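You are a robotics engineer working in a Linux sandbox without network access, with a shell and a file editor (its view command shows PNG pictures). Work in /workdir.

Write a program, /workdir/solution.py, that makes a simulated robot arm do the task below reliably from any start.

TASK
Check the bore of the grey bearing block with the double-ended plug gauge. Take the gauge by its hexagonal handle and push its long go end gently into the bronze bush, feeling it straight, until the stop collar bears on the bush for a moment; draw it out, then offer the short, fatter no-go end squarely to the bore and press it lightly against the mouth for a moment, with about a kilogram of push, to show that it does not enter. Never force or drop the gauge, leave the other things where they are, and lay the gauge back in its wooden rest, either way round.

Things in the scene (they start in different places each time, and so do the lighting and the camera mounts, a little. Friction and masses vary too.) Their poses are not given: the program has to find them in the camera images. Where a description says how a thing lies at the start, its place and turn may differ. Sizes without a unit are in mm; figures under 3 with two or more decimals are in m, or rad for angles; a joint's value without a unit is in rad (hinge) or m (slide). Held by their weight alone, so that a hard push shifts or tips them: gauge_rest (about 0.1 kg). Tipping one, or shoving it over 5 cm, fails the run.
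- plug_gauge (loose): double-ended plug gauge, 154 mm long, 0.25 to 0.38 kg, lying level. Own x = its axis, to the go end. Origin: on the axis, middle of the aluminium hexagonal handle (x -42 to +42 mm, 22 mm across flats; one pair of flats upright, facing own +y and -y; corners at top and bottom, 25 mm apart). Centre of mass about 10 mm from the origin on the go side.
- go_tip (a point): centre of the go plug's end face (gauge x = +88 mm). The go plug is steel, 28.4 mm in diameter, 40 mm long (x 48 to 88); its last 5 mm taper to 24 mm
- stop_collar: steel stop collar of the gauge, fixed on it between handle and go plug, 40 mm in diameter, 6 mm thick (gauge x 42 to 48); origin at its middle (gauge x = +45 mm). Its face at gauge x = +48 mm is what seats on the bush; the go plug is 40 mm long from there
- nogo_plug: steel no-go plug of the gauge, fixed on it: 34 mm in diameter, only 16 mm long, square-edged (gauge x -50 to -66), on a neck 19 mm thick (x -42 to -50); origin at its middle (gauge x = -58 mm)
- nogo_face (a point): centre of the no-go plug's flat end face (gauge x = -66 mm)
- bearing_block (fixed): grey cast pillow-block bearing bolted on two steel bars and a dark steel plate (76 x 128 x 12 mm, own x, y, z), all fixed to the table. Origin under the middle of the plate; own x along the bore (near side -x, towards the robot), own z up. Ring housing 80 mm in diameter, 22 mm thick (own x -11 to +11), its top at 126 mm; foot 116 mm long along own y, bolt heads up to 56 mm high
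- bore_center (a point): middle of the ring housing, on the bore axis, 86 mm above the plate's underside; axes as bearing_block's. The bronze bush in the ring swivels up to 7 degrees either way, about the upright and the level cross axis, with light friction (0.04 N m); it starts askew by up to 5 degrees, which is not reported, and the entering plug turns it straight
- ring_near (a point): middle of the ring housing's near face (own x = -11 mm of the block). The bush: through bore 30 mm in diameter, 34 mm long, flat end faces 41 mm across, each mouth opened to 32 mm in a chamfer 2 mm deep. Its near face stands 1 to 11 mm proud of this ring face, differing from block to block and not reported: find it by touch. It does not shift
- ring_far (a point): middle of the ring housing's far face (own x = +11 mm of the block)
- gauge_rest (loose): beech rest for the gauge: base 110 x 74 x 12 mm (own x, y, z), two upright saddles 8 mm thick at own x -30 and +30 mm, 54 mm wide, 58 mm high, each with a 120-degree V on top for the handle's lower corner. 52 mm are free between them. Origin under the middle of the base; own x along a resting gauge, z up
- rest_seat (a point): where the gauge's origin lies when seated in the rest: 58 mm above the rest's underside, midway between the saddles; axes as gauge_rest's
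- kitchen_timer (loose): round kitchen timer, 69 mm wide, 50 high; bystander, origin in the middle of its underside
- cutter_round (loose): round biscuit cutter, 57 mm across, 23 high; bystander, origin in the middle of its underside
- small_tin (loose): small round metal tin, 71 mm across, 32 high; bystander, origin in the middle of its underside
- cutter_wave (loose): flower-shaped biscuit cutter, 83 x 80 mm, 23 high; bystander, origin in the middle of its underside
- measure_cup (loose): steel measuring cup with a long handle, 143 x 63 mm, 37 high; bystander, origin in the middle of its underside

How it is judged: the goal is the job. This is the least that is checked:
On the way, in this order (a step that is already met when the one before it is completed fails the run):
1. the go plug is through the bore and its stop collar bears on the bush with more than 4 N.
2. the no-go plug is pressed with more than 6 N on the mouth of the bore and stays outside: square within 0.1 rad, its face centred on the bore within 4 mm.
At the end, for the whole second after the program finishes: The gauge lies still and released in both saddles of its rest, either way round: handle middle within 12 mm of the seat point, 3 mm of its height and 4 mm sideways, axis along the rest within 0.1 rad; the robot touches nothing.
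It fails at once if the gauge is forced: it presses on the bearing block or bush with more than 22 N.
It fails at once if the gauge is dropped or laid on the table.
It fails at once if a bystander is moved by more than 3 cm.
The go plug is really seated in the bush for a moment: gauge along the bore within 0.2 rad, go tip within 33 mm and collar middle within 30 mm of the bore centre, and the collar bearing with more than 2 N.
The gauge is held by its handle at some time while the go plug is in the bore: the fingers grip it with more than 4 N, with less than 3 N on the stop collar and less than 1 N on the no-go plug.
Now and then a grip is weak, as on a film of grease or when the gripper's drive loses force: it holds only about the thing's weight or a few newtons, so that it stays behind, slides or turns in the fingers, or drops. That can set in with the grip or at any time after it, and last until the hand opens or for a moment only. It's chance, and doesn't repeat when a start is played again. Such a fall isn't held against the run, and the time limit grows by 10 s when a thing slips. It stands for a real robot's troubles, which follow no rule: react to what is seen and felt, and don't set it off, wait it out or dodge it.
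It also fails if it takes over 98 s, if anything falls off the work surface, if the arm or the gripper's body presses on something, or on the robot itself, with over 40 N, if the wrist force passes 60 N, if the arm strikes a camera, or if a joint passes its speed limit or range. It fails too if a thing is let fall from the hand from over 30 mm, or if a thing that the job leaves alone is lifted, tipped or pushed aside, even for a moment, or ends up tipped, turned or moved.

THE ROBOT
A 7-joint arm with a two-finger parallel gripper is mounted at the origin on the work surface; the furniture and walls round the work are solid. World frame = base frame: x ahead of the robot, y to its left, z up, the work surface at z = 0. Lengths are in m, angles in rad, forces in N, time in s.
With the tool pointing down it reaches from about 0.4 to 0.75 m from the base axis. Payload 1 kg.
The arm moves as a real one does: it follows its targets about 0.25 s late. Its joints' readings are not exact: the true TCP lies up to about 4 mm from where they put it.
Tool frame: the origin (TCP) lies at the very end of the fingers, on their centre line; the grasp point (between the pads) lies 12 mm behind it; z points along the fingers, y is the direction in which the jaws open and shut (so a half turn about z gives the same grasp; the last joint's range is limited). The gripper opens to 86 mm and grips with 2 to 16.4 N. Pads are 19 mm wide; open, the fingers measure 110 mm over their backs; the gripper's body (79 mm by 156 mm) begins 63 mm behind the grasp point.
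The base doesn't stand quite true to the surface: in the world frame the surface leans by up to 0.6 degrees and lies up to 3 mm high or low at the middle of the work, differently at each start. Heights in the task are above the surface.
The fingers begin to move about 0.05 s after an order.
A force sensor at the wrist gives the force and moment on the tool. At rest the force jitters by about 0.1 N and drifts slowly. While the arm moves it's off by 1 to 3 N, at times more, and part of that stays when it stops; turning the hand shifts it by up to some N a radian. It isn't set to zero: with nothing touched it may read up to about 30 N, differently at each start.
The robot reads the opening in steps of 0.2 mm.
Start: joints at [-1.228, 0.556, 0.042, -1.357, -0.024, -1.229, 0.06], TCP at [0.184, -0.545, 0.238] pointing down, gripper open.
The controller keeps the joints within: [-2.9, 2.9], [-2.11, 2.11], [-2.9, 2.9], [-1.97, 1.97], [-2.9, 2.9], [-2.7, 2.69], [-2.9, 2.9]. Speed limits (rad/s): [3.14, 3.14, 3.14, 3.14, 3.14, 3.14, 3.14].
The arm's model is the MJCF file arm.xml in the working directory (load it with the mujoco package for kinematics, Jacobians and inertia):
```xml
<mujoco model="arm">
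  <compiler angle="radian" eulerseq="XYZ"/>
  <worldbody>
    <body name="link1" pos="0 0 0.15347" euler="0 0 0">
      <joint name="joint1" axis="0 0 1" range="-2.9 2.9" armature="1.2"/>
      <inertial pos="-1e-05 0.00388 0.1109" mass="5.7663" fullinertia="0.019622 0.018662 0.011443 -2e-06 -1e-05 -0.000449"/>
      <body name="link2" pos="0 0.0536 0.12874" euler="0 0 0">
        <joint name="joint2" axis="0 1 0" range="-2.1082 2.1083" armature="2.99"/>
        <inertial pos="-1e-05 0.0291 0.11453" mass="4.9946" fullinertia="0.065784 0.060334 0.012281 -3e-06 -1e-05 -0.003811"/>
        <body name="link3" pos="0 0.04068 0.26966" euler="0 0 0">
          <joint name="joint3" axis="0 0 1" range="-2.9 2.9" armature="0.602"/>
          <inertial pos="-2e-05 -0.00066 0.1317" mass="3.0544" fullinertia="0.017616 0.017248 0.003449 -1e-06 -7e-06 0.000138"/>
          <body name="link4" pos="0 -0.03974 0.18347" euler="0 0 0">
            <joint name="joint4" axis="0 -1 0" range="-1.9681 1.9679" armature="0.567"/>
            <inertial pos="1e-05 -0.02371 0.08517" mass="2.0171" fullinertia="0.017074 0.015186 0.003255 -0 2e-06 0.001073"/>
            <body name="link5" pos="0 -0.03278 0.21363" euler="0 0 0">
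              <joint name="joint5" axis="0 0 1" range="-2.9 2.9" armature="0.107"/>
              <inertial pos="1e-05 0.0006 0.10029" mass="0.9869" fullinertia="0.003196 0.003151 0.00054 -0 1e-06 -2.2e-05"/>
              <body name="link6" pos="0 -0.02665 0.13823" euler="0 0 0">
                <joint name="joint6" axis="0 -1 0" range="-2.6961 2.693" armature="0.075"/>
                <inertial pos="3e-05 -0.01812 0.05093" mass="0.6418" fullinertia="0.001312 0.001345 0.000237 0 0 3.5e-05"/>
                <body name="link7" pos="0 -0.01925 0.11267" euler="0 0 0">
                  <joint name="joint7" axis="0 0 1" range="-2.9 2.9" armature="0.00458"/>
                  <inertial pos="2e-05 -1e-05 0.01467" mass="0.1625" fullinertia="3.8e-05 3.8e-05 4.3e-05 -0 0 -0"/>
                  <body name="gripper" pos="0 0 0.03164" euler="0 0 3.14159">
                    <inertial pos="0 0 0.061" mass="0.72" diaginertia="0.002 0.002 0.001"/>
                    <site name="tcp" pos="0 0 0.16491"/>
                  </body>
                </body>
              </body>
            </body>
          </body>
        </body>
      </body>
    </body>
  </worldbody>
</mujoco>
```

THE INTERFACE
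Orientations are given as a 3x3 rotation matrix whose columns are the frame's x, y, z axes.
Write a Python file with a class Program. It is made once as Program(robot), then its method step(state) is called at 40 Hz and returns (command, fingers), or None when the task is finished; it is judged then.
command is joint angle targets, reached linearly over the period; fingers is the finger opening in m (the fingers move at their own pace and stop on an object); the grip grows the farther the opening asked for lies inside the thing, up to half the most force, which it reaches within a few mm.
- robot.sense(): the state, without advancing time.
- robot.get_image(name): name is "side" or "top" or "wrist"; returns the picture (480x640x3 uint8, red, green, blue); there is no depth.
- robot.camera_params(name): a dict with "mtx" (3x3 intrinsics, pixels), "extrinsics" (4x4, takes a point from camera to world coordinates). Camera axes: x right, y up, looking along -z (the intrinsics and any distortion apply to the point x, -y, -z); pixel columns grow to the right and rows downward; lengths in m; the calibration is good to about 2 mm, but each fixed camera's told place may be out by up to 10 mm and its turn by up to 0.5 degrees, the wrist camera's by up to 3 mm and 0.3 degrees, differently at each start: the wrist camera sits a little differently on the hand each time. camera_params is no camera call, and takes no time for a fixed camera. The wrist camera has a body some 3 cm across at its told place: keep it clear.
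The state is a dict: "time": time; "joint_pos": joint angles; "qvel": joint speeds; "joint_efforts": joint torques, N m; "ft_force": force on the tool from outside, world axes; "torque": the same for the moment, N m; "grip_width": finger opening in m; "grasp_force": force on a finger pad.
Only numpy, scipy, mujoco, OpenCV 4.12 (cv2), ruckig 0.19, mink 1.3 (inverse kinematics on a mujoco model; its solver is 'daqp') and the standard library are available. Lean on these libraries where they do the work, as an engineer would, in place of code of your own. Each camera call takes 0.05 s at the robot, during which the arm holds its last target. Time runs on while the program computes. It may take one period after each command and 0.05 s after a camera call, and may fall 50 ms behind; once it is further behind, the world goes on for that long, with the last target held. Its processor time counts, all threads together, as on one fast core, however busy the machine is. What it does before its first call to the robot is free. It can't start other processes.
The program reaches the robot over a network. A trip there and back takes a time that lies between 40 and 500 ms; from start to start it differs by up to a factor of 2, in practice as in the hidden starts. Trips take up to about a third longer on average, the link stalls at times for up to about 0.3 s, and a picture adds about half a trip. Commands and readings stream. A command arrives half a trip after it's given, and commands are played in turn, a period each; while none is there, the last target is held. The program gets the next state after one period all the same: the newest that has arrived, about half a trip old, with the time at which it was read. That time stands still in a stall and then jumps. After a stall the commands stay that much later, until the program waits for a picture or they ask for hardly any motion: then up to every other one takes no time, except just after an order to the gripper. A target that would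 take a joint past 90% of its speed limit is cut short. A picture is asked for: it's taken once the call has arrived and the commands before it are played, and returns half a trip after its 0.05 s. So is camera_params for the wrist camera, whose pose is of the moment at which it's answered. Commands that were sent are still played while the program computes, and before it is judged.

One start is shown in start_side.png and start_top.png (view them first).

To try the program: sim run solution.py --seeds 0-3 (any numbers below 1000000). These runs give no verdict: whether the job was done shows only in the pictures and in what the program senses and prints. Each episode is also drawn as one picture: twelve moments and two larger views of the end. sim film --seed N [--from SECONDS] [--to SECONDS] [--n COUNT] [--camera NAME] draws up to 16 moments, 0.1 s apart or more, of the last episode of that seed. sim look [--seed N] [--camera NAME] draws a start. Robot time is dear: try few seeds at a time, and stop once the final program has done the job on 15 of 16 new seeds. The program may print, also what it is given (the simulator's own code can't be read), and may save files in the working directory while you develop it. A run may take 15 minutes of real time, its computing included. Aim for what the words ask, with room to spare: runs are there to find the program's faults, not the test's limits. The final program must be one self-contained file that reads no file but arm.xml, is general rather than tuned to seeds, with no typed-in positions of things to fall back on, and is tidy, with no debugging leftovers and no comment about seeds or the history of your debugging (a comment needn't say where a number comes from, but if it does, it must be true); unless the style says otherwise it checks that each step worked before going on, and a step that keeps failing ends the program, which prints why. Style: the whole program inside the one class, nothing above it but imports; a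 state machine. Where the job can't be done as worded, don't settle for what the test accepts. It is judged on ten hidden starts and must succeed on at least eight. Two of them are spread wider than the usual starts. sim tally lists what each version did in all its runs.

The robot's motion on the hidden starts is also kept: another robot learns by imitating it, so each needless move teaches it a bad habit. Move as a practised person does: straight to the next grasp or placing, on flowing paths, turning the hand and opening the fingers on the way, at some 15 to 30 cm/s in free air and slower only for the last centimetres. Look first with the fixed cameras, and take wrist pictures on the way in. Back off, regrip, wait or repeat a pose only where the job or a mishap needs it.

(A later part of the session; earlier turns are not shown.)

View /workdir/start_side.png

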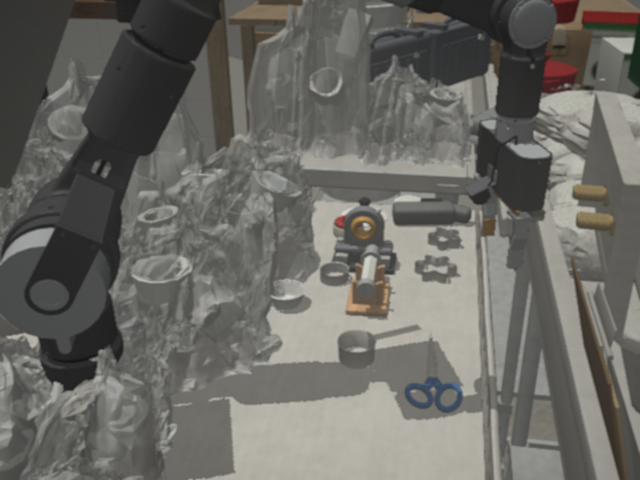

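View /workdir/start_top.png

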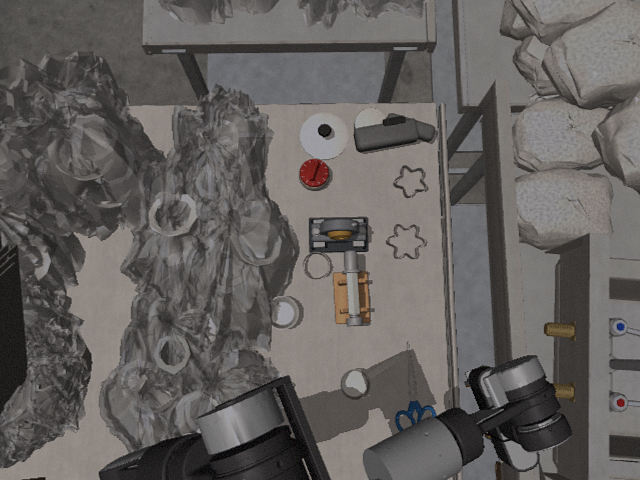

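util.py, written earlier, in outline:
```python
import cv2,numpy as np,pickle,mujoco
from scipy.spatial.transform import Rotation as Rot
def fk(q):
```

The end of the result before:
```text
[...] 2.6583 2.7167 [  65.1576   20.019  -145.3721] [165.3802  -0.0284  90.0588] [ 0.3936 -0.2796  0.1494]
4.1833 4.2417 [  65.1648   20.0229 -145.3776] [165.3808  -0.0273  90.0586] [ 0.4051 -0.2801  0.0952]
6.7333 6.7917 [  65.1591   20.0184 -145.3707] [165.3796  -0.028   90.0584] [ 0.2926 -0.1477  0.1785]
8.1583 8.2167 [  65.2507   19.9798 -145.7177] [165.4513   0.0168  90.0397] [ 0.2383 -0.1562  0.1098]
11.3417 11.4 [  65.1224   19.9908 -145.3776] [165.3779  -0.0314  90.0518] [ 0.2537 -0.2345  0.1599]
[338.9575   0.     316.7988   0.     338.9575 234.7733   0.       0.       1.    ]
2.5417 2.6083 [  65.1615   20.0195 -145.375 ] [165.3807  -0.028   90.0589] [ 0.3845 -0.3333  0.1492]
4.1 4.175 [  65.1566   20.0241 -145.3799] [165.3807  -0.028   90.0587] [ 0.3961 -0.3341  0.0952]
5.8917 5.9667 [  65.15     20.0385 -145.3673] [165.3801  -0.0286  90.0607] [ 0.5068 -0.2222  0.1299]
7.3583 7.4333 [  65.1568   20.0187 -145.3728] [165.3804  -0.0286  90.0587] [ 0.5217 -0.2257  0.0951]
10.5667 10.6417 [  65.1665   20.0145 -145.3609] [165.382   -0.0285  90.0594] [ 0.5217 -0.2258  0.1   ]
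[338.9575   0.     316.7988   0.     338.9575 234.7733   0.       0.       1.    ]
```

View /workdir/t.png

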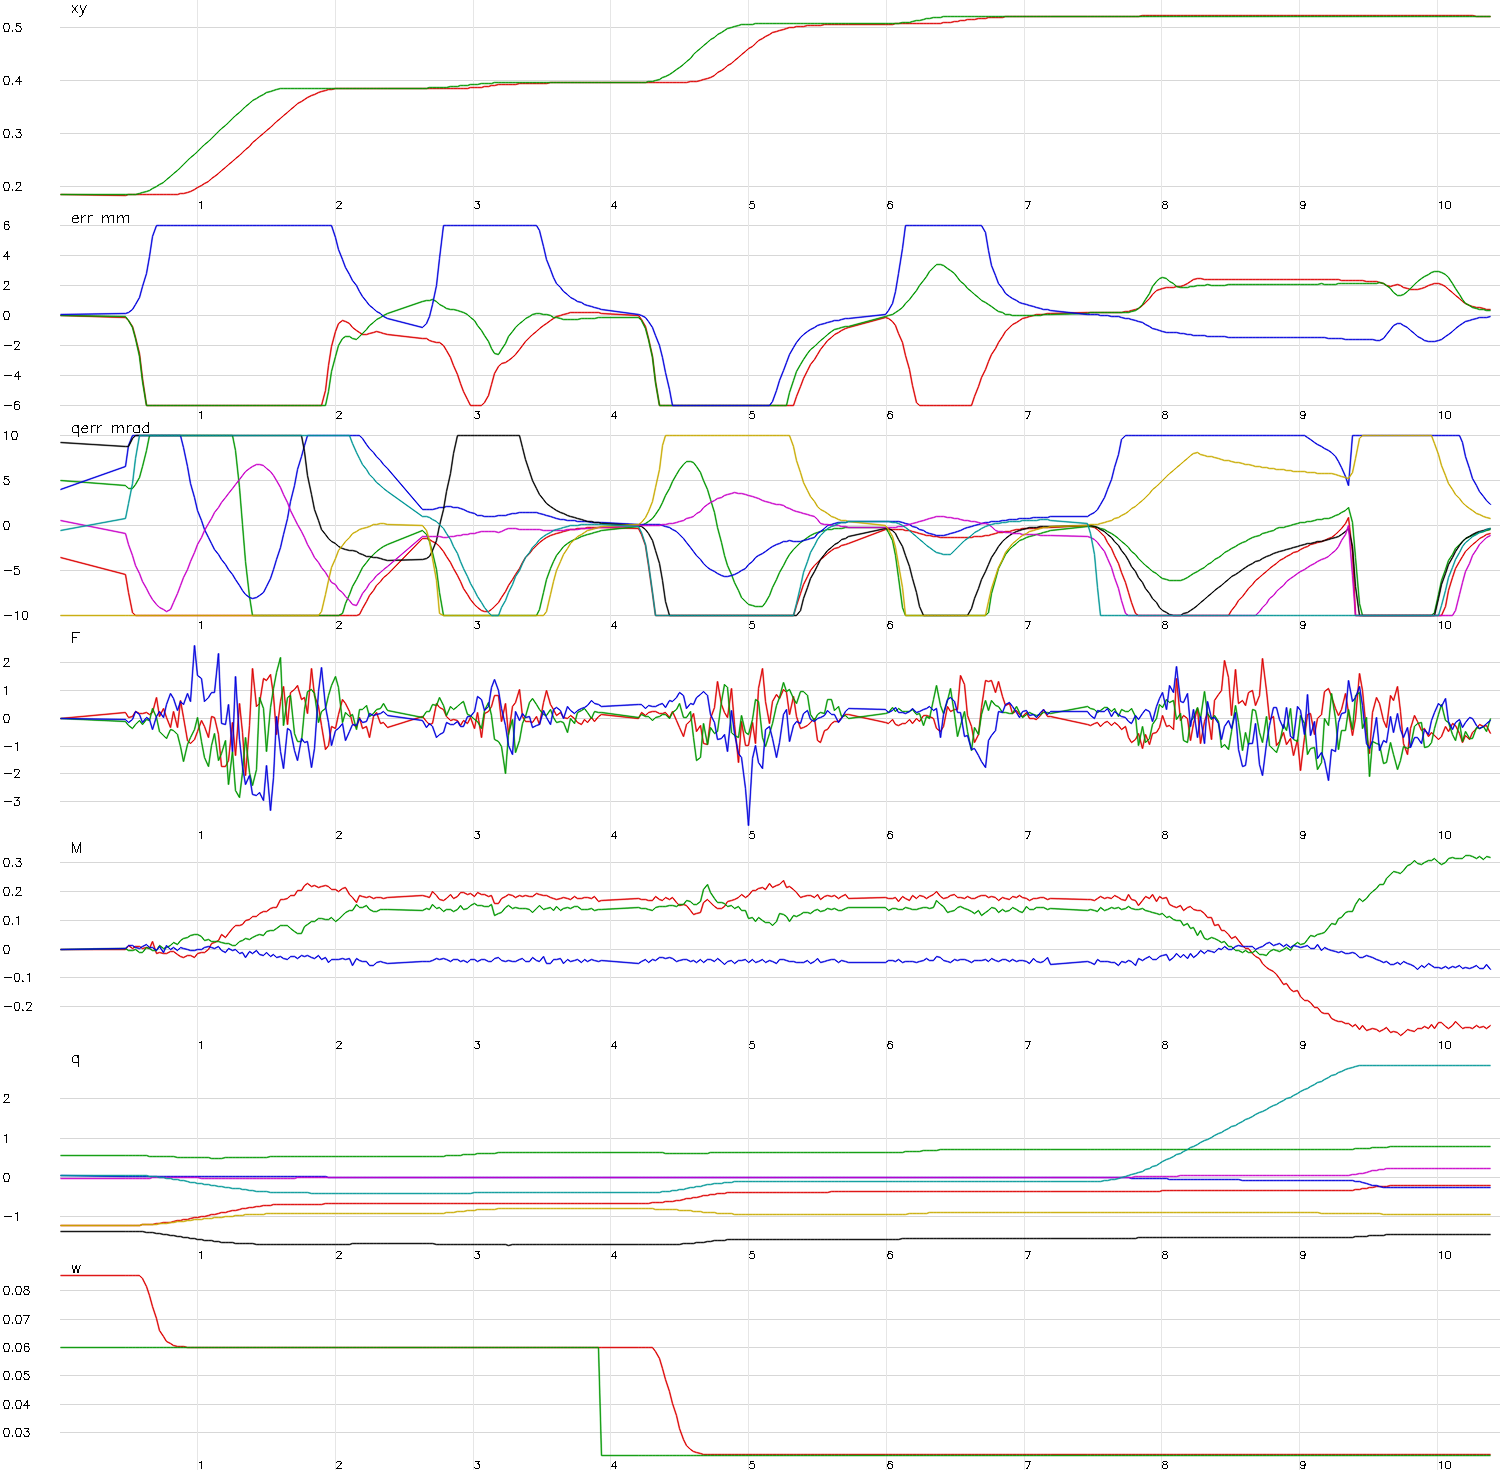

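```bash
cd /workdir; python -c "
from util import *
A=pickle.load(open('d/p1_2.pkl','rb'));B=pickle.load(open('d/p1_11.pkl','rb'));C=pickle.load(open('d/p1_5.pkl','rb'))
z=lambda im,x,y,w,h:cv2.resize(im[y:y+h,x:x+w,::-1],(900,675),interpolation=cv2.INTER_CUBIC)
cv2.imwrite('t.png',np.vstack([np.hstack([z(A['pics'][2][0],180,0,220,165),z(A['side'],290,195,100,75)]),np.hstack([z(B['pics'][1][0],90,90,400,300),z(B['pics'][3][0] if 0 else A['pics'][3][0],170,260,180,135)])]))
"
```

View /workdir/t.png

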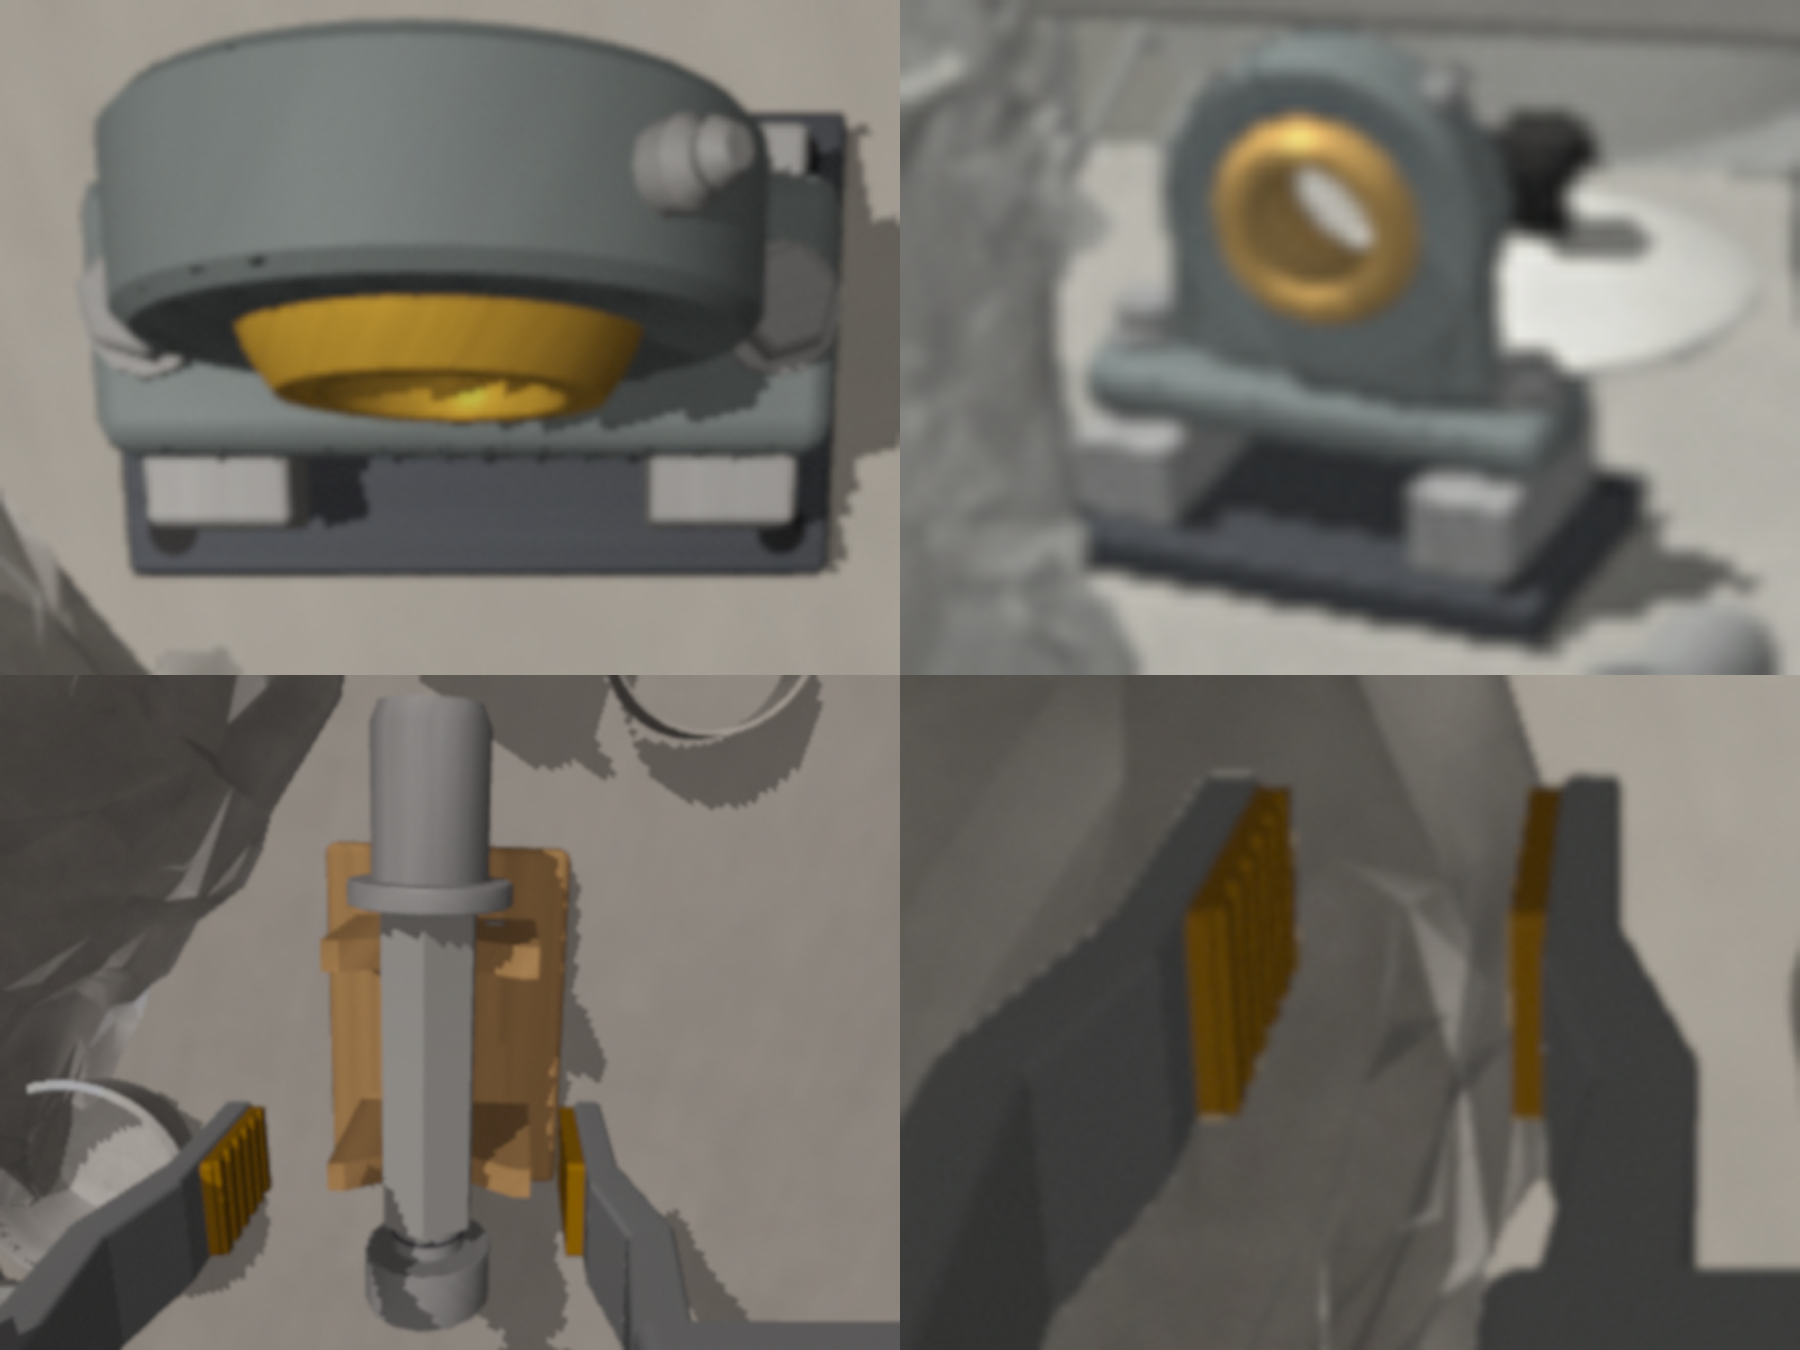

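```bash
cd /workdir; cat > vis.py <<'E'
import itertools
from types import SimpleNamespace
import cv2
import numpy as np
from scipy.spatial import ConvexHull
from scipy.spatial.transform import Rotation
class V:
    @staticmethod
    def pose(x=0.0, y=0.0, z=0.0, roll=0.0, pitch=0.0, yaw=0.0):
        T = np.eye(4)
        T[:3, :3] = Rotation.from_euler("xyz", [roll, pitch, yaw]).as_matrix()
        T[:3, 3] = x, y, z
        return T

    @staticmethod
    def coords(T):
        return np.r_[T[:3, 3], Rotation.from_matrix(T[:3, :3]).as_euler("xyz")]

    @staticmethod
    def box(xs, ys, zs):
        return ConvexHull(np.array(list(itertools.product(xs, ys, zs))) * 1e-3)

    @staticmethod
    def turned(profile, sides=40):
        """Convex body about the x axis from (x, radius) pairs in mm."""
        angles = np.arange(sides) * 2 * np.pi / sides
        return ConvexHull(np.array([(x, r * np.sin(a), r * np.cos(a)) for x, r in profile for a in angles]) * 1e-3)

    @staticmethod
    def shape(sharp, vague=(), spacing=0.002):
        """Edge samples of the sharp hulls; the vague ones only hide what lies behind them."""
        rows = [np.empty((0, 12))]
        for hull in sharp:
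            for i, neighbours in enumerate(hull.neighbors):
                for k, j in enumerate(neighbours):
                    n1, n2 = hull.equations[i, :3], hull.equations[j, :3]
                    if i < j and n1 @ n2 < 0.9999:
                        a, b = hull.points[np.delete(hull.simplices[i], k)]
                        length = np.linalg.norm(b - a)
                        count = round(length / spacing)
                        rows += [np.r_[a + (b - a) * (s + 0.5) / count, (b - a) / length, n1, n2] for s in range(count)]
        points, tangents, n1, n2 = np.hsplit(np.vstack(rows), 4)
        solids = [np.unique(h.equations.round(7), axis=0).astype(np.float32) for h in (*sharp, *vague)]
        return SimpleNamespace(points=points, tangents=tangents, n1=n1, n2=n2, solids=solids,
                               crease=(n1 * n2).sum(1) < 0.6)

    def outline(self, view, shape, T, blockers):
        """Points and tangents, in the shape's frame, of the creases and contours in sight."""
        eye = np.linalg.solve(T, view.pose[:, 3])[:3]
        front1, front2 = (((eye - shape.points) * n).sum(1) > 0 for n in (shape.n1, shape.n2))
        keep = (front1 ^ front2) | (front1 & shape.crease)
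        points, tangents = shape.points[keep], shape.tangents[keep]
        free = np.ones(len(points), bool)
        for other, place in [(shape, T), *blockers]:
            M = np.linalg.solve(place, T)
            start = (M[:3, :3] @ eye + M[:3, 3]).astype(np.float32)
            rays = (M[:3, :3] @ (points - eye).T).astype(np.float32)
            for planes in other.solids:
                rate = planes[:, :3] @ rays + 1e-12
                hit = -(planes[:, :3] @ start + planes[:, 3] + 1e-4)[:, None] / rate
                free &= np.where(rate < 0, hit, 0).max(0) >= np.where(rate > 0, hit, 1).min(0)
        return points[free], tangents[free]

    @staticmethod
    def project(view, T, points, tangents):
        """Pixels, unit edge normals, and the pixels' derivatives by a small move of the shape."""
        P = view.K @ np.linalg.solve(view.pose, T)[:3]
        h = points @ P[:, :3].T + P[:, 3]
        pixels = h[:, :2] / h[:, 2:]
        J = (P[:2, :3] - pixels[:, :, None] * P[2, :3]) / h[:, 2, None, None]
        normals = np.einsum("nij,nj->ni", J, tangents)[:, ::-1] * [1, -1]
        normals /= np.linalg.norm(normals, axis=1, keepdims=True) + 1e-9
        return pixels, normals, np.concatenate([J, np.cross(points[:, None], J)], axis=2)

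    @staticmethod
    def sample(image, pixels):
        return cv2.remap(image, pixels.astype(np.float32), None, cv2.INTER_LINEAR)

    def make_view(self, image, K, pose):
        rgb = cv2.GaussianBlur(image.astype(np.float32), (0, 0), 0.7)
        colour = cv2.transform(rgb, np.array([[1 / 3, 1 / 3, 1 / 3], [1, 0, -1], [-0.5, 1, -0.5]]))
        return SimpleNamespace(rgb=rgb, colour=colour, K=K, pose=pose, grain=None)

    def sweep(self, view, shape, T, reach, turn, blockers=()):
        """Best level shift and turn of a shape, by how well the picture's edge directions agree."""
        if view.grain is None:
            gx, gy = (cv2.Sobel(view.colour, -1, *d, scale=1 / 8) for d in ((1, 0), (0, 1)))
            xx, yy, xy = (cv2.transform(g, np.ones((1, 3))) for g in (gx * gx, gy * gy, gx * gy))
            norm = xx + yy + 9
            view.grain = cv2.GaussianBlur(cv2.merge([(xx - yy) / norm, 2 * xy / norm]), (0, 0), 1.0)
        points, tangents = self.outline(view, shape, T, blockers)
        thin = slice(None, None, len(points) // 200 + 1)
        step = 2.0 * np.linalg.norm(T[:3, 3] - view.pose[:3, 3]) / view.K[0, 0]
        shifts = np.array(list(itertools.product(np.linspace(-reach, reach, 2 * int(reach / step) + 3), repeat=2)))
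        best = (-np.inf, T)
        for yaw in np.linspace(-turn, turn, 2 * round(turn / 0.03) + 1):
            turned = T @ self.pose(yaw=yaw)
            pixels, n, J = self.project(view, turned, points[thin], tangents[thin])
            moved = (shifts @ J[:, :, :2].reshape(-1, 2).T).reshape(len(shifts), -1, 2) + pixels
            wanted = np.c_[n[:, 0] ** 2 - n[:, 1] ** 2, 2 * n[:, 0] * n[:, 1]]
            score = self.sample(view.grain, moved).reshape(len(shifts), -1) @ wanted.ravel()
            if score.max() > best[0]:
                best = score.max(), turned @ self.pose(*shifts[score.argmax()])
        return best[1]

    def fit(self, view, shape, prior, spread, blockers=(), windows=(6, 4, 3, 2, 2)):
        """Pull a shape's outline onto the picture's edges; spread is the prior's, in mm and mrad."""
        stiffness = np.diag(1 / (np.array(spread) * 1e-3) ** 2)
        result = SimpleNamespace(pose=prior, support=0.0, count=0, error=np.array(spread) * 1e-3)
        delta = np.zeros(6)
        for k, window in enumerate(windows):
            if k in (0, 2):
                points, tangents = self.outline(view, shape, result.pose, blockers)
            pixels, n, J = self.project(view, result.pose, points, tangents)
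            inside = ((pixels > window + 3) & (pixels < np.array(view.rgb.shape[1::-1]) - window - 4)).all(1)
            if inside.sum() < 20:
                return result
            pixels, n, J = pixels[inside], n[inside], np.einsum("ni,nij->nj", n[inside], J[inside])
            offsets = np.arange(-window - 1, window + 1.1, 0.5)
            line = pixels[:, None] + offsets[:, None] * n[:, None]
            along = (n[:, ::-1] * [1, -1])[:, None]
            profile = sum(self.sample(view.colour, line + s * along) for s in (-1.2, 0, 1.2)) / 3
            slope = np.linalg.norm(profile[:, 2:] - profile[:, :-2], axis=2)
            left, mid, right = slope[:, :-2], slope[:, 1:-1], slope[:, 2:]
            place = offsets[2:-2] + 0.25 * (right - left) / np.maximum(2 * mid - left - right, 1e-3)
            strength = ((mid >= left) & (mid > right) & (mid > 1.3)) * mid ** 2 / (mid ** 2 + 9)
            pick = np.arange(len(n)), (strength * np.exp(-0.5 * (offsets[2:-2] / window) ** 2)).argmax(1)
            miss, strength = place[pick], strength[pick]
            for scale in (0.5 * window, 0.3 * window, 0.2 * window):
                weight = strength / (1 + (miss / scale) ** 2) / 0.7 ** 2
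                H = J.T @ (J * weight[:, None]) + stiffness
                change = np.linalg.solve(H, J.T @ (weight * miss) - stiffness @ delta)
                delta, miss = delta + change, miss - J @ change
            good = (strength > 0) & (abs(miss) < 0.9)
            result = SimpleNamespace(pose=prior @ self.pose(*delta), support=good.mean(), count=good.sum(),
                                     error=np.sqrt(np.diag(np.linalg.inv(H))))
            result.dbg=(pixels,n,miss,good,points[inside],strength)
        return result

    def build(self,bar=(30,32,57,30),pad=(9.5,2.5,-22,-1),ch=1.5):
        box,turned,shape=self.box,self.turned,self.shape
        self.gauge_shape = shape([turned([(-42, 12.7), (42, 12.7)], 6), turned([(42, 20), (48, 20)]),
            turned([(48, 14.2), (83, 14.2), (88, 12)]), turned([(-66, 17), (-50, 17)])],[turned([(-50, 9.5), (-42, 9.5)],12)])
        horns=[ConvexHull(np.array([(x+d,s*y,z) for d in(-4,4) for y,z in((0,12),(27,12),(27,58),(22,58),(0,45.3))])*1e-3) for x in(-30,30) for s in(-1,1)]
        self.rest_shape=shape([box((-55,55),(-37,37),(0,12))]+horns,spacing=.003)
        self.block_shape=shape([box((-38,38),(-64,64),(0,12)),turned([(-11,40-ch),(-11+ch,40),(11-ch,40),(11,40-ch)],64)][:0]+
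            [box((-38,38),(-64,64),(-86,-74)),turned([(-11,40-ch),(-11+ch,40),(11-ch,40),(11,40-ch)],64)]+
            [box((-bar[0],bar[0]),(s*bar[1],s*bar[2]),(-74,bar[3]-86)) for s in(-1,1)],
            [box((-20,20),(-59,59),(-56,-42)),box((-10,10),(-56,56),(-42,-30)),box((-10,10),(-38,38),(-42,0)),turned([(-23,21),(-11,27),(11,27),(23,21)],12)])
        self.pad_shapes=[shape([box((-pad[0],pad[0]),(0,s*pad[1]),pad[2:])],[ConvexHull(np.array([(a*x,s*y,z) for a in(-1,1) for x,y,z in((10,pad[1]+.1,0),(10,8,0),(10,pad[1]+.1,-24),(13,16,-40),(14,5,-62),(14,17,-62))])*1e-3)],.001) for s in(-1,1)]
E
cat > tv.py <<'E'
from util import *
from vis import *
import time
v=V();v.build()
def draw(im,r,Z=2):
    for p,g in zip(r.dbg[0],r.dbg[3]): cv2.circle(im,tuple(((p+.5)*Z*16-8).astype(int)),14,(0,255,0) if g else (0,0,255),-1,cv2.LINE_AA,4)
F=np.diag([1,-1,-1,1.])
def pads(w,pad=(9.5,2.5,-22,-1)):
    h=w*500
    return v.shape([v.box((-pad[0],pad[0]),(s*h,s*(h+pad[1])),pad[2:]) for s in(-1,1)],[v.box((-10,10),(s*(h+pad[1]+.1),s*(h+8)),(-24,0)) for s in(-1,1)],.001)
if __name__=='__main__':
  R=[]
  for s in (5,2,11):
    D=pickle.load(open(f'd/p1_{s}.pkl','rb'));row=[]
    _,x,y,a=D['best'][0];_,bx,by,b=D['best'][1]
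    for k,(im,st,p,st2) in enumerate(D['pics'][:4]):
        t0=time.process_time()
        vw=v.make_view(im,p['mtx'],p['extrinsics']@F);o=cv2.resize(im[...,::-1],None,fx=2,fy=2,interpolation=cv2.INTER_CUBIC)
        T=fk(st2['joint_pos']);r=v.fit(vw,pads(st['grip_width']),T,[2,2,2,3,3,3],windows=(10,8,5,3,2,2));draw(o,r)
        print(s,k,'pads',v.coords(np.linalg.inv(T)@r.pose)*1e3,r.support)
        if k<2:
            T=v.sweep(vw,v.rest_shape,v.pose(x,y,0,yaw=a),.02,.09,[(v.gauge_shape,v.pose(x,y,.058,yaw=a))])
            r=v.fit(vw,v.rest_shape,T,[5,5,5,8,8,50],[(v.gauge_shape,T@v.pose(z=.058))]);draw(o,r);print('  rest',v.coords(r.pose)*1e3,r.support,r.error*1e3)
            g=v.fit(vw,v.gauge_shape,r.pose@v.pose(z=.058),[4,1,1,1,10,20]);draw(o,g);print('  gauge',v.coords(np.linalg.inv(r.pose)@g.pose)*1e3,g.support,g.error*1e3)
        elif s!=11:
            T=v.sweep(vw,v.block_shape,v.pose(bx,by,.086,yaw=b),.02,.15)
            r=v.fit(vw,v.block_shape,T,[5,5,5,8,8,50]);draw(o,r);print('  block',v.coords(r.pose)*1e3,r.support,r.error*1e3)
        print('  t',time.process_time()-t0)
        row.append(o[:860,300:840])
    R.append(np.hstack(row))
  cv2.imwrite('t.png',np.vstack(R[:2]))
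E
OMP_NUM_THREADS=1 OPENBLAS_NUM_THREADS=1 python tv.py
```

View /workdir/t.png

```text
5 0 pads [ 1.3942 -0.3952  1.0354  2.5001  0.2056  2.7879] 0.6550387596899225
  rest [ 478.8931 -292.66     -3.6331    3.4388   -1.8101  189.5799] 0.8275862068965517 [0.1327 0.0983 0.4368 3.3074 2.9972 1.9359]
  gauge [-0.5821 -0.0467 59.8769  0.0653  1.0279  1.3207] 0.7476851851851852 [0.083  0.0466 0.2822 0.9926 3.9215 1.0451]
  t 0.076350148
5 1 pads [ 1.4699 -0.517   1.3864  4.9839  0.3003  0.6113] 0.6317829457364341
  rest [ 478.454  -292.5389   -1.7615    6.3273    4.7508  192.0638] 0.7991266375545851 [0.1374 0.0932 0.2872 2.6302 2.6373 1.6822]
  gauge [-0.6161 -0.0765 58.4179  0.1579  0.7831 -2.023 ] 0.8481308411214953 [0.0758 0.0412 0.1962 0.9906 2.5315 0.8258]
  t 0.044496552999999994
5 2 pads [ 1.5396 -0.3203 -3.4896 -5.0345 -0.1943  7.0179] 0.7336448598130841
  block [ 619.4502 -206.7921   85.3673   12.5776    4.8146  116.9833] 0.48695652173913045 [0.1203 0.0844 0.3476 1.7942 1.8248 1.8114]
  t 0.08164455799999998
5 3 pads [-4.733  -1.1641  6.3948 -2.9543 -0.0507  0.8827] 0.5023255813953489
  block [ 619.223  -207.4256   85.2993   12.663     6.8992  117.1024] 0.6389684813753582 [0.0803 0.0677 0.2521 1.6654 1.2566 1.2879]
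  t 0.08857302199999995
2 0 pads [-2.892  -0.7752  0.3494  3.3446  0.6503  1.6271] 0.6550387596899225
  rest [ 371.2943 -333.6709   -2.5128   -0.607     6.3092 -281.1596] 0.8064516129032258 [0.1426 0.1044 0.4133 3.5911 3.0548 2.1092]
  gauge [-1.5806 -0.1721 58.9057  0.0196  2.6175 -1.8894] 0.8627906976744186 [0.0987 0.0445 0.2987 0.9885 3.6818 1.0471]
  t 0.043419251999999964
2 1 pads [-2.7108 -0.7397  0.2187  4.7118  0.4049  1.2363] 0.5930232558139535
  rest [ 371.7365 -334.3923   -0.9753   -6.6703    8.4267 -279.1692] 0.7276595744680852 [0.1507 0.0938 0.2833 2.5722 2.7382 1.7271]
  gauge [-1.8165 -0.1966 57.9507  0.1318  2.352  -4.5715] 0.8594847775175644 [0.1055 0.0356 0.2214 0.9847 2.5698 0.7922]
  t 0.04386782500000008
2 2 pads [-3.2985 -0.6651 -2.4418 -5.0954  0.001   5.9832] 0.6139534883720931
  block [ 610.0599 -254.716    84.8633    2.6883    5.8173 -262.5978] 0.7879518072289157 [0.0737 0.0727 0.2325 1.4843 0.9449 0.9319]
  t 0.06521643799999999
2 3 pads [-3.2983 -0.7018 -1.981  -4.5663 -0.2636  6.6247] 0.6651162790697674
  block [ 609.838  -254.7356   85.0689    1.9206    4.08   -262.22  ] 0.8116438356164384 [0.0489 0.0672 0.1848 1.431  0.9052 0.9265]
  t 0.08353082
11 0 pads [-2.8344 -0.3031  0.8098  2.6966  0.3573  0.2205] 0.5503875968992248
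  rest [ 403.7949 -281.0263   -6.087    -7.0466   -4.6112  228.1376] 0.8199233716475096 [0.1047 0.0925 0.4166 3.3487 2.7031 1.8119]
  gauge [ 2.1231  0.0995 61.2619 -0.0093 11.8071  0.5941] 0.9377880184331797 [0.0568 0.0436 0.2588 0.9877 3.5048 0.9554]
  t 0.044161884999999956
11 1 pads [-3.069  -0.262   0.75    2.0354  0.2699 -0.3883] 0.6201550387596899
  rest [ 402.256  -280.0252   -3.4633  -10.2964    4.6176  231.3279] 0.8103448275862069 [0.1155 0.113  0.2938 3.0347 2.4979 1.8187]
  gauge [ 1.7725  0.057  58.112   0.3838  2.8647 -3.3756] 0.8209302325581396 [0.0629 0.0395 0.1872 0.9844 2.5923 0.8094]
  t 0.04450601300000001
11 2 pads [-3.2429 -0.3083 -3.3771 -4.19    0.3744  5.5375] 0.6635514018691588
  t 0.016674560999999977
11 3 pads [ 0.4091 -0.4683 -1.9058  0.5243 -0.0786  1.191 ] 0.3488372093023256
  t 0.016194164000000066
```

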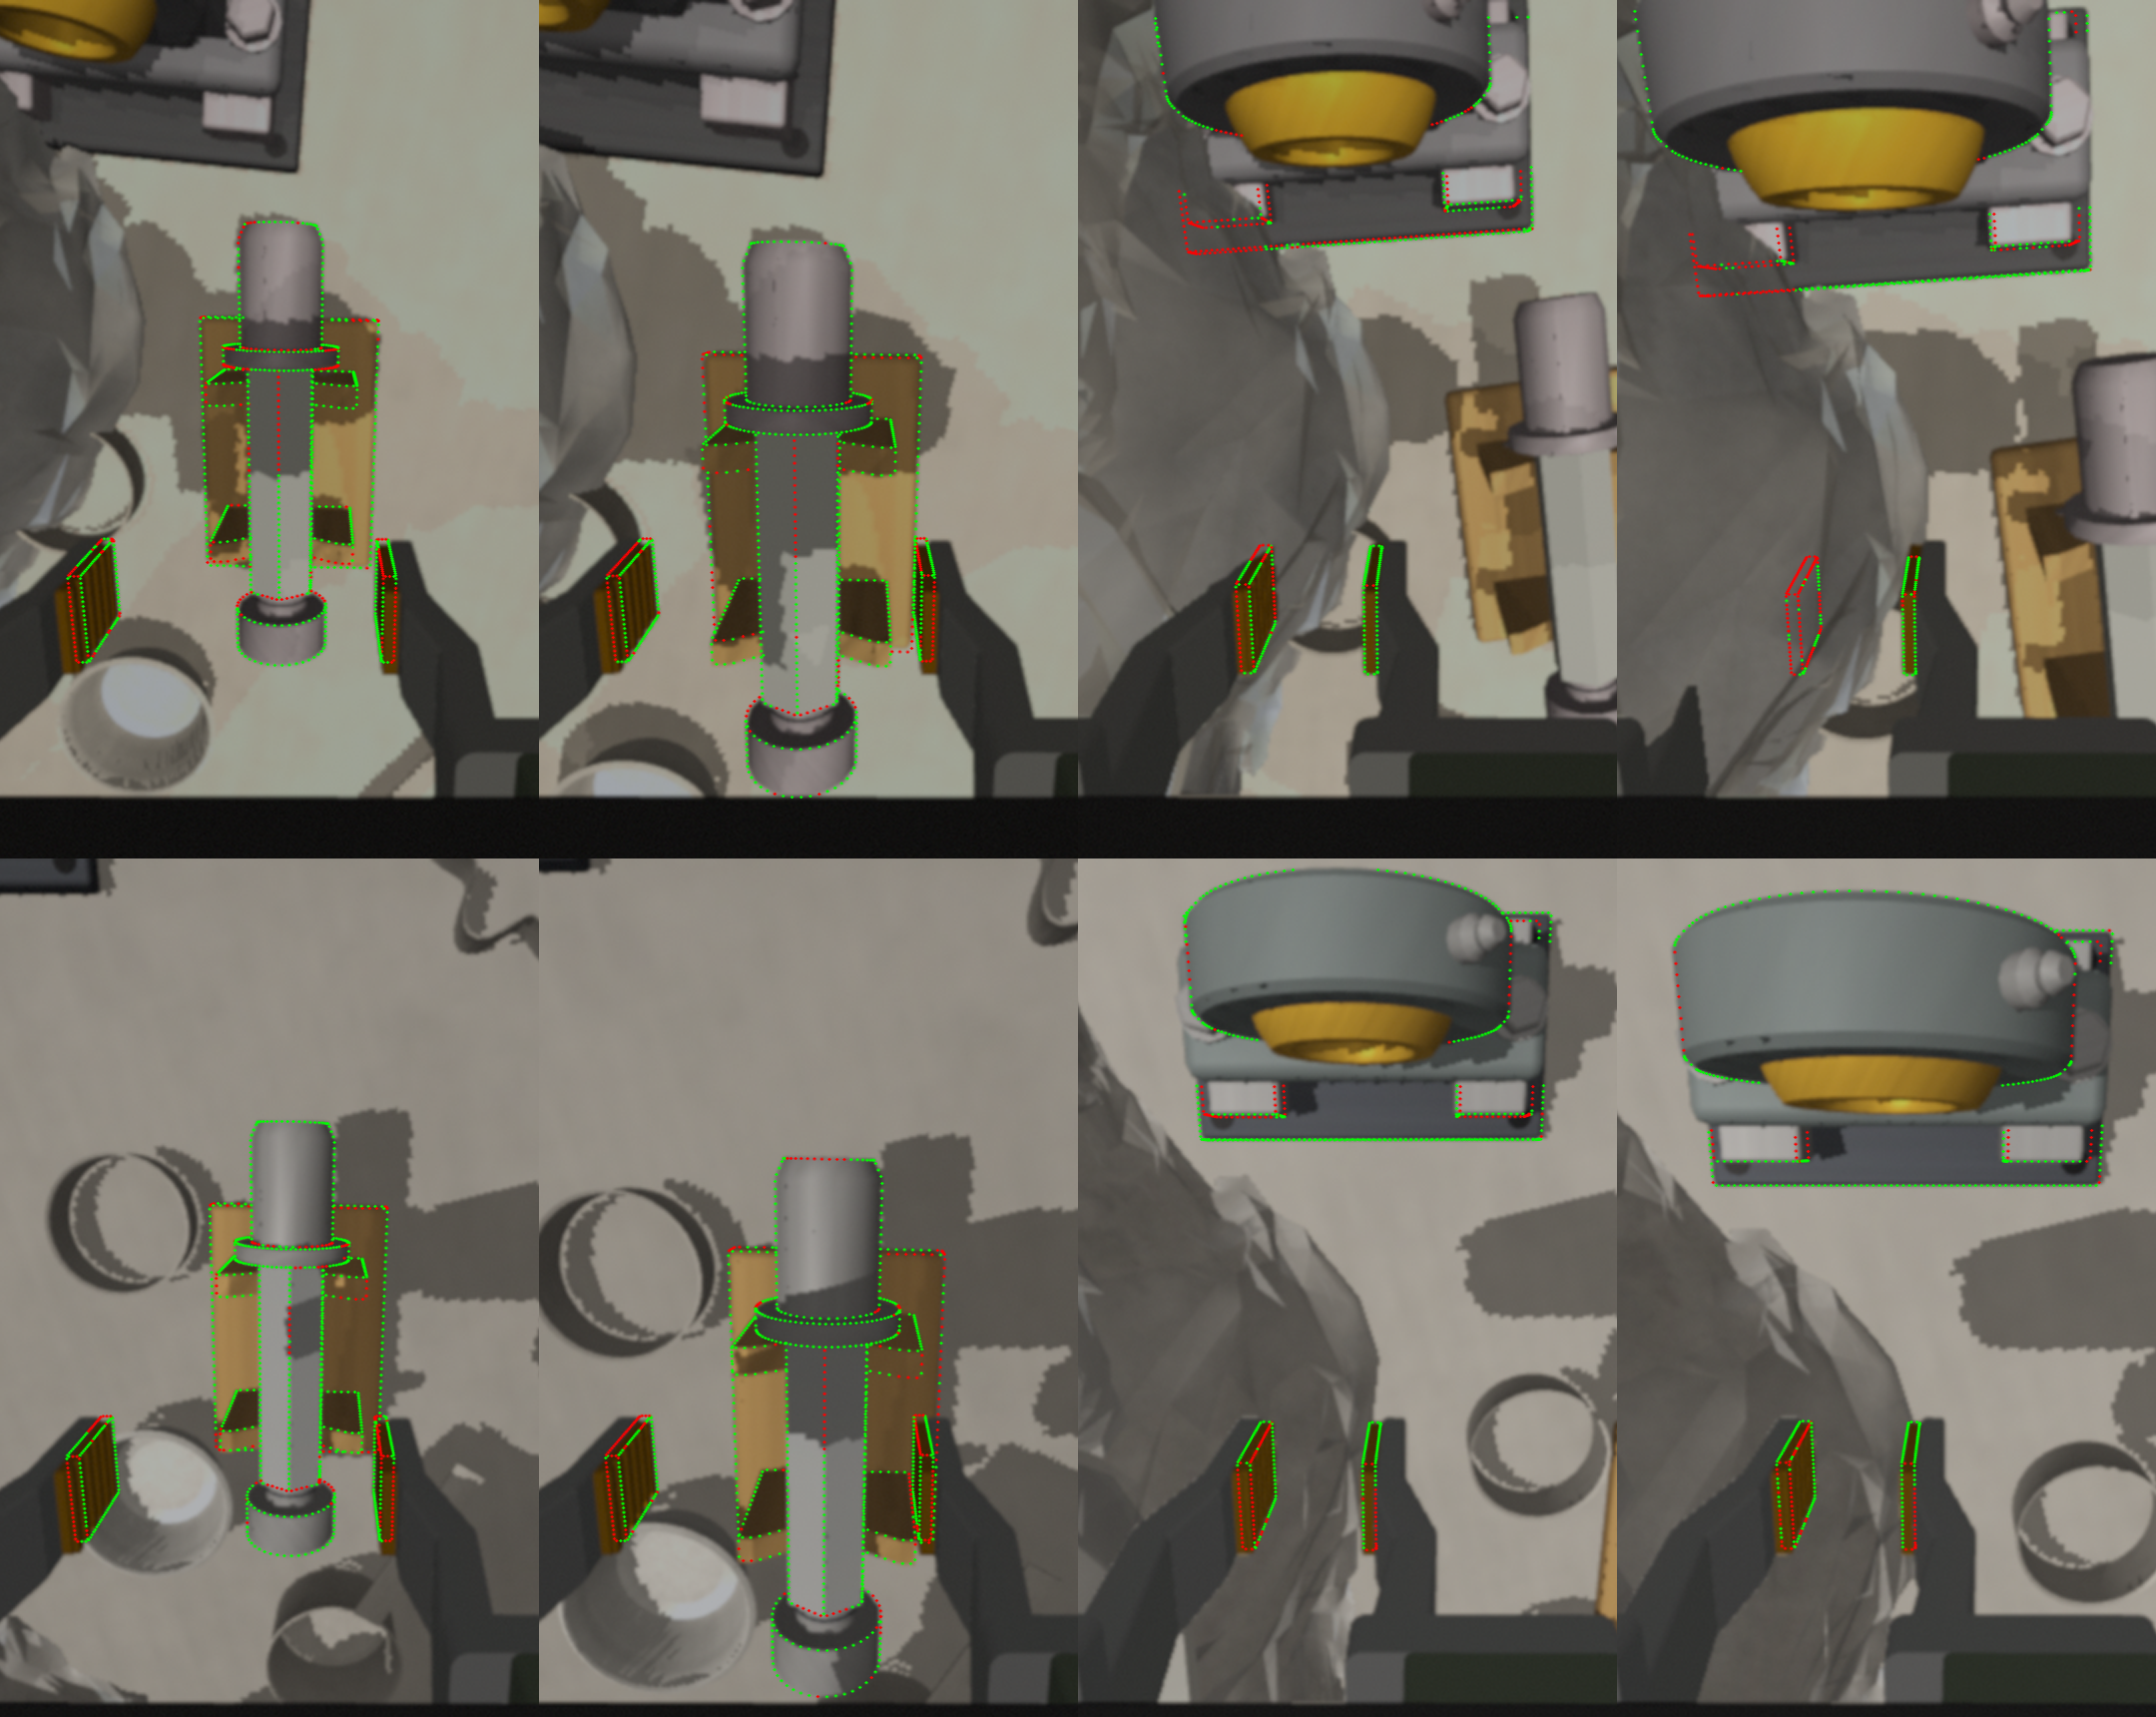

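```bash
cd /workdir; cat > tv2.py <<'E'
from tv import *
Ds={s:pickle.load(open(f'd/p1_{s}.pkl','rb')) for s in (5,2,11)}
VW={(s,k):(v.make_view(p[0],p[2]['mtx'],p[2]['extrinsics']@F),p[3]) for s in Ds for k,p in enumerate(Ds[s]['pics'])}
D0=pickle.load(open('d/start_0.pkl','rb'))
q=lambda r:np.mean((r.dbg[5]>0)*np.exp(-.5*(r.dbg[2]/.5)**2))
def padq(p,pr=0):
    o=[]
    for key in [(5,0),(5,2),(2,0),(2,2),(11,0),(11,2)]:
        vw,st=VW[key];T=fk(st['joint_pos']);r=v.fit(vw,pads(st['grip_width']+p[4]*1e-3,p[:4]),T@v.pose(x=.0014 if key[0]==5 else -.0028),[2,2,2,1,1,1],windows=(8,6,4,3,2,2));o.append(q(r))
        if pr:print(key,v.coords(np.linalg.inv(T)@r.pose)*1e3,r.support)
    return np.mean(o)
def blk(p):
    box,turned=v.box,v.turned;ch=p[4]
    return v.shape([box((-38+p[5],38-p[5]),(-64+p[5],64-p[5]),(-86,-74)),turned([(-11,40-ch),(-11+ch,40),(11-ch,40),(11,40-ch)],64)]+
            [box((-p[0],p[0]),(s*p[1],s*p[2]),(-74,p[3]-86)) for s in(-1,1)],
            [box((-20,20),(-59,59),(-56,-42)),box((-10,10),(-56,56),(-42,-30)),box((-10,10),(-38,38),(-42,0)),turned([(-23,21),(-11,27),(11,27),(23,21)],12)])
def blq(p,pr=0):
    o=[];sh=blk(p)
    for key in [(5,2),(5,3),(2,2),(2,3)]:
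        T=v.pose(.6193,-.207,.0853,yaw=.117) if key[0]==5 else v.pose(.61,-.2547,.085,yaw=-.262)
        r=v.fit(VW[key][0],sh,T,[5,5,5,8,8,50],windows=(3,2,2));o.append(q(r))
        if pr:print(key,v.coords(r.pose)*1e3,r.support)
    return np.mean(o)
def opt(f,p,steps,free):
    p=np.array(p,float);b=f(p)
    for h in steps:
        for i in free:
            for s in(-h,h):
                while True:
                    c=p.copy();c[i]+=s;x=f(c)
                    if x>b+1e-3:b,p=x,c
                    else:break
    print(p,b);f(p,1)
opt(padq,[9.5,3,-25,-2,0],[1,.5,.5,.25],range(5))
opt(blq,[30,33,55,30,1.5,0],[1,.5,.25],range(6))
E
OMP_NUM_THREADS=1 OPENBLAS_NUM_THREADS=1 python tv2.py
```

```text
[  8.75   2.75 -27.5   -2.     0.  ] 0.6559736777553399
(5, 0) [ 1.2922 -0.4849  0.9977 -0.2031 -0.0724 -0.0279] 0.7588652482269503
(5, 2) [ 1.3403 -0.476   0.9509  0.0856 -0.0579  0.4465] 0.7276422764227642
(2, 0) [-3.0751 -0.8308  0.3637 -0.2897 -0.0545 -0.0439] 0.74822695035461
(2, 2) [-3.1853 -0.793   0.4295 -0.088  -0.1856  0.2769] 0.7804878048780488
(11, 0) [-3.3241 -0.4214  0.9761 -0.2704 -0.114  -0.5464] 0.7588652482269503
(11, 2) [-3.713  -0.5487  1.7603 -0.098  -0.1492  0.1417] 0.7845528455284553
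[30.   30.5  54.   32.    1.75  0.  ] 0.6207283362371749
(5, 2) [ 619.3044 -206.7949   84.9885   10.8946    3.0281  118.3675] 0.5159420289855072
(5, 3) [ 619.1124 -207.4425   85.0564   11.293     5.5482  117.9996] 0.6752873563218391
(2, 2) [ 609.9717 -254.7206   85.3936    1.6318    5.5244 -262.5358] 0.8629807692307693
(2, 3) [ 609.7953 -254.7597   85.4722    1.4358    3.7718 -262.6043] 0.9006849315068494
```

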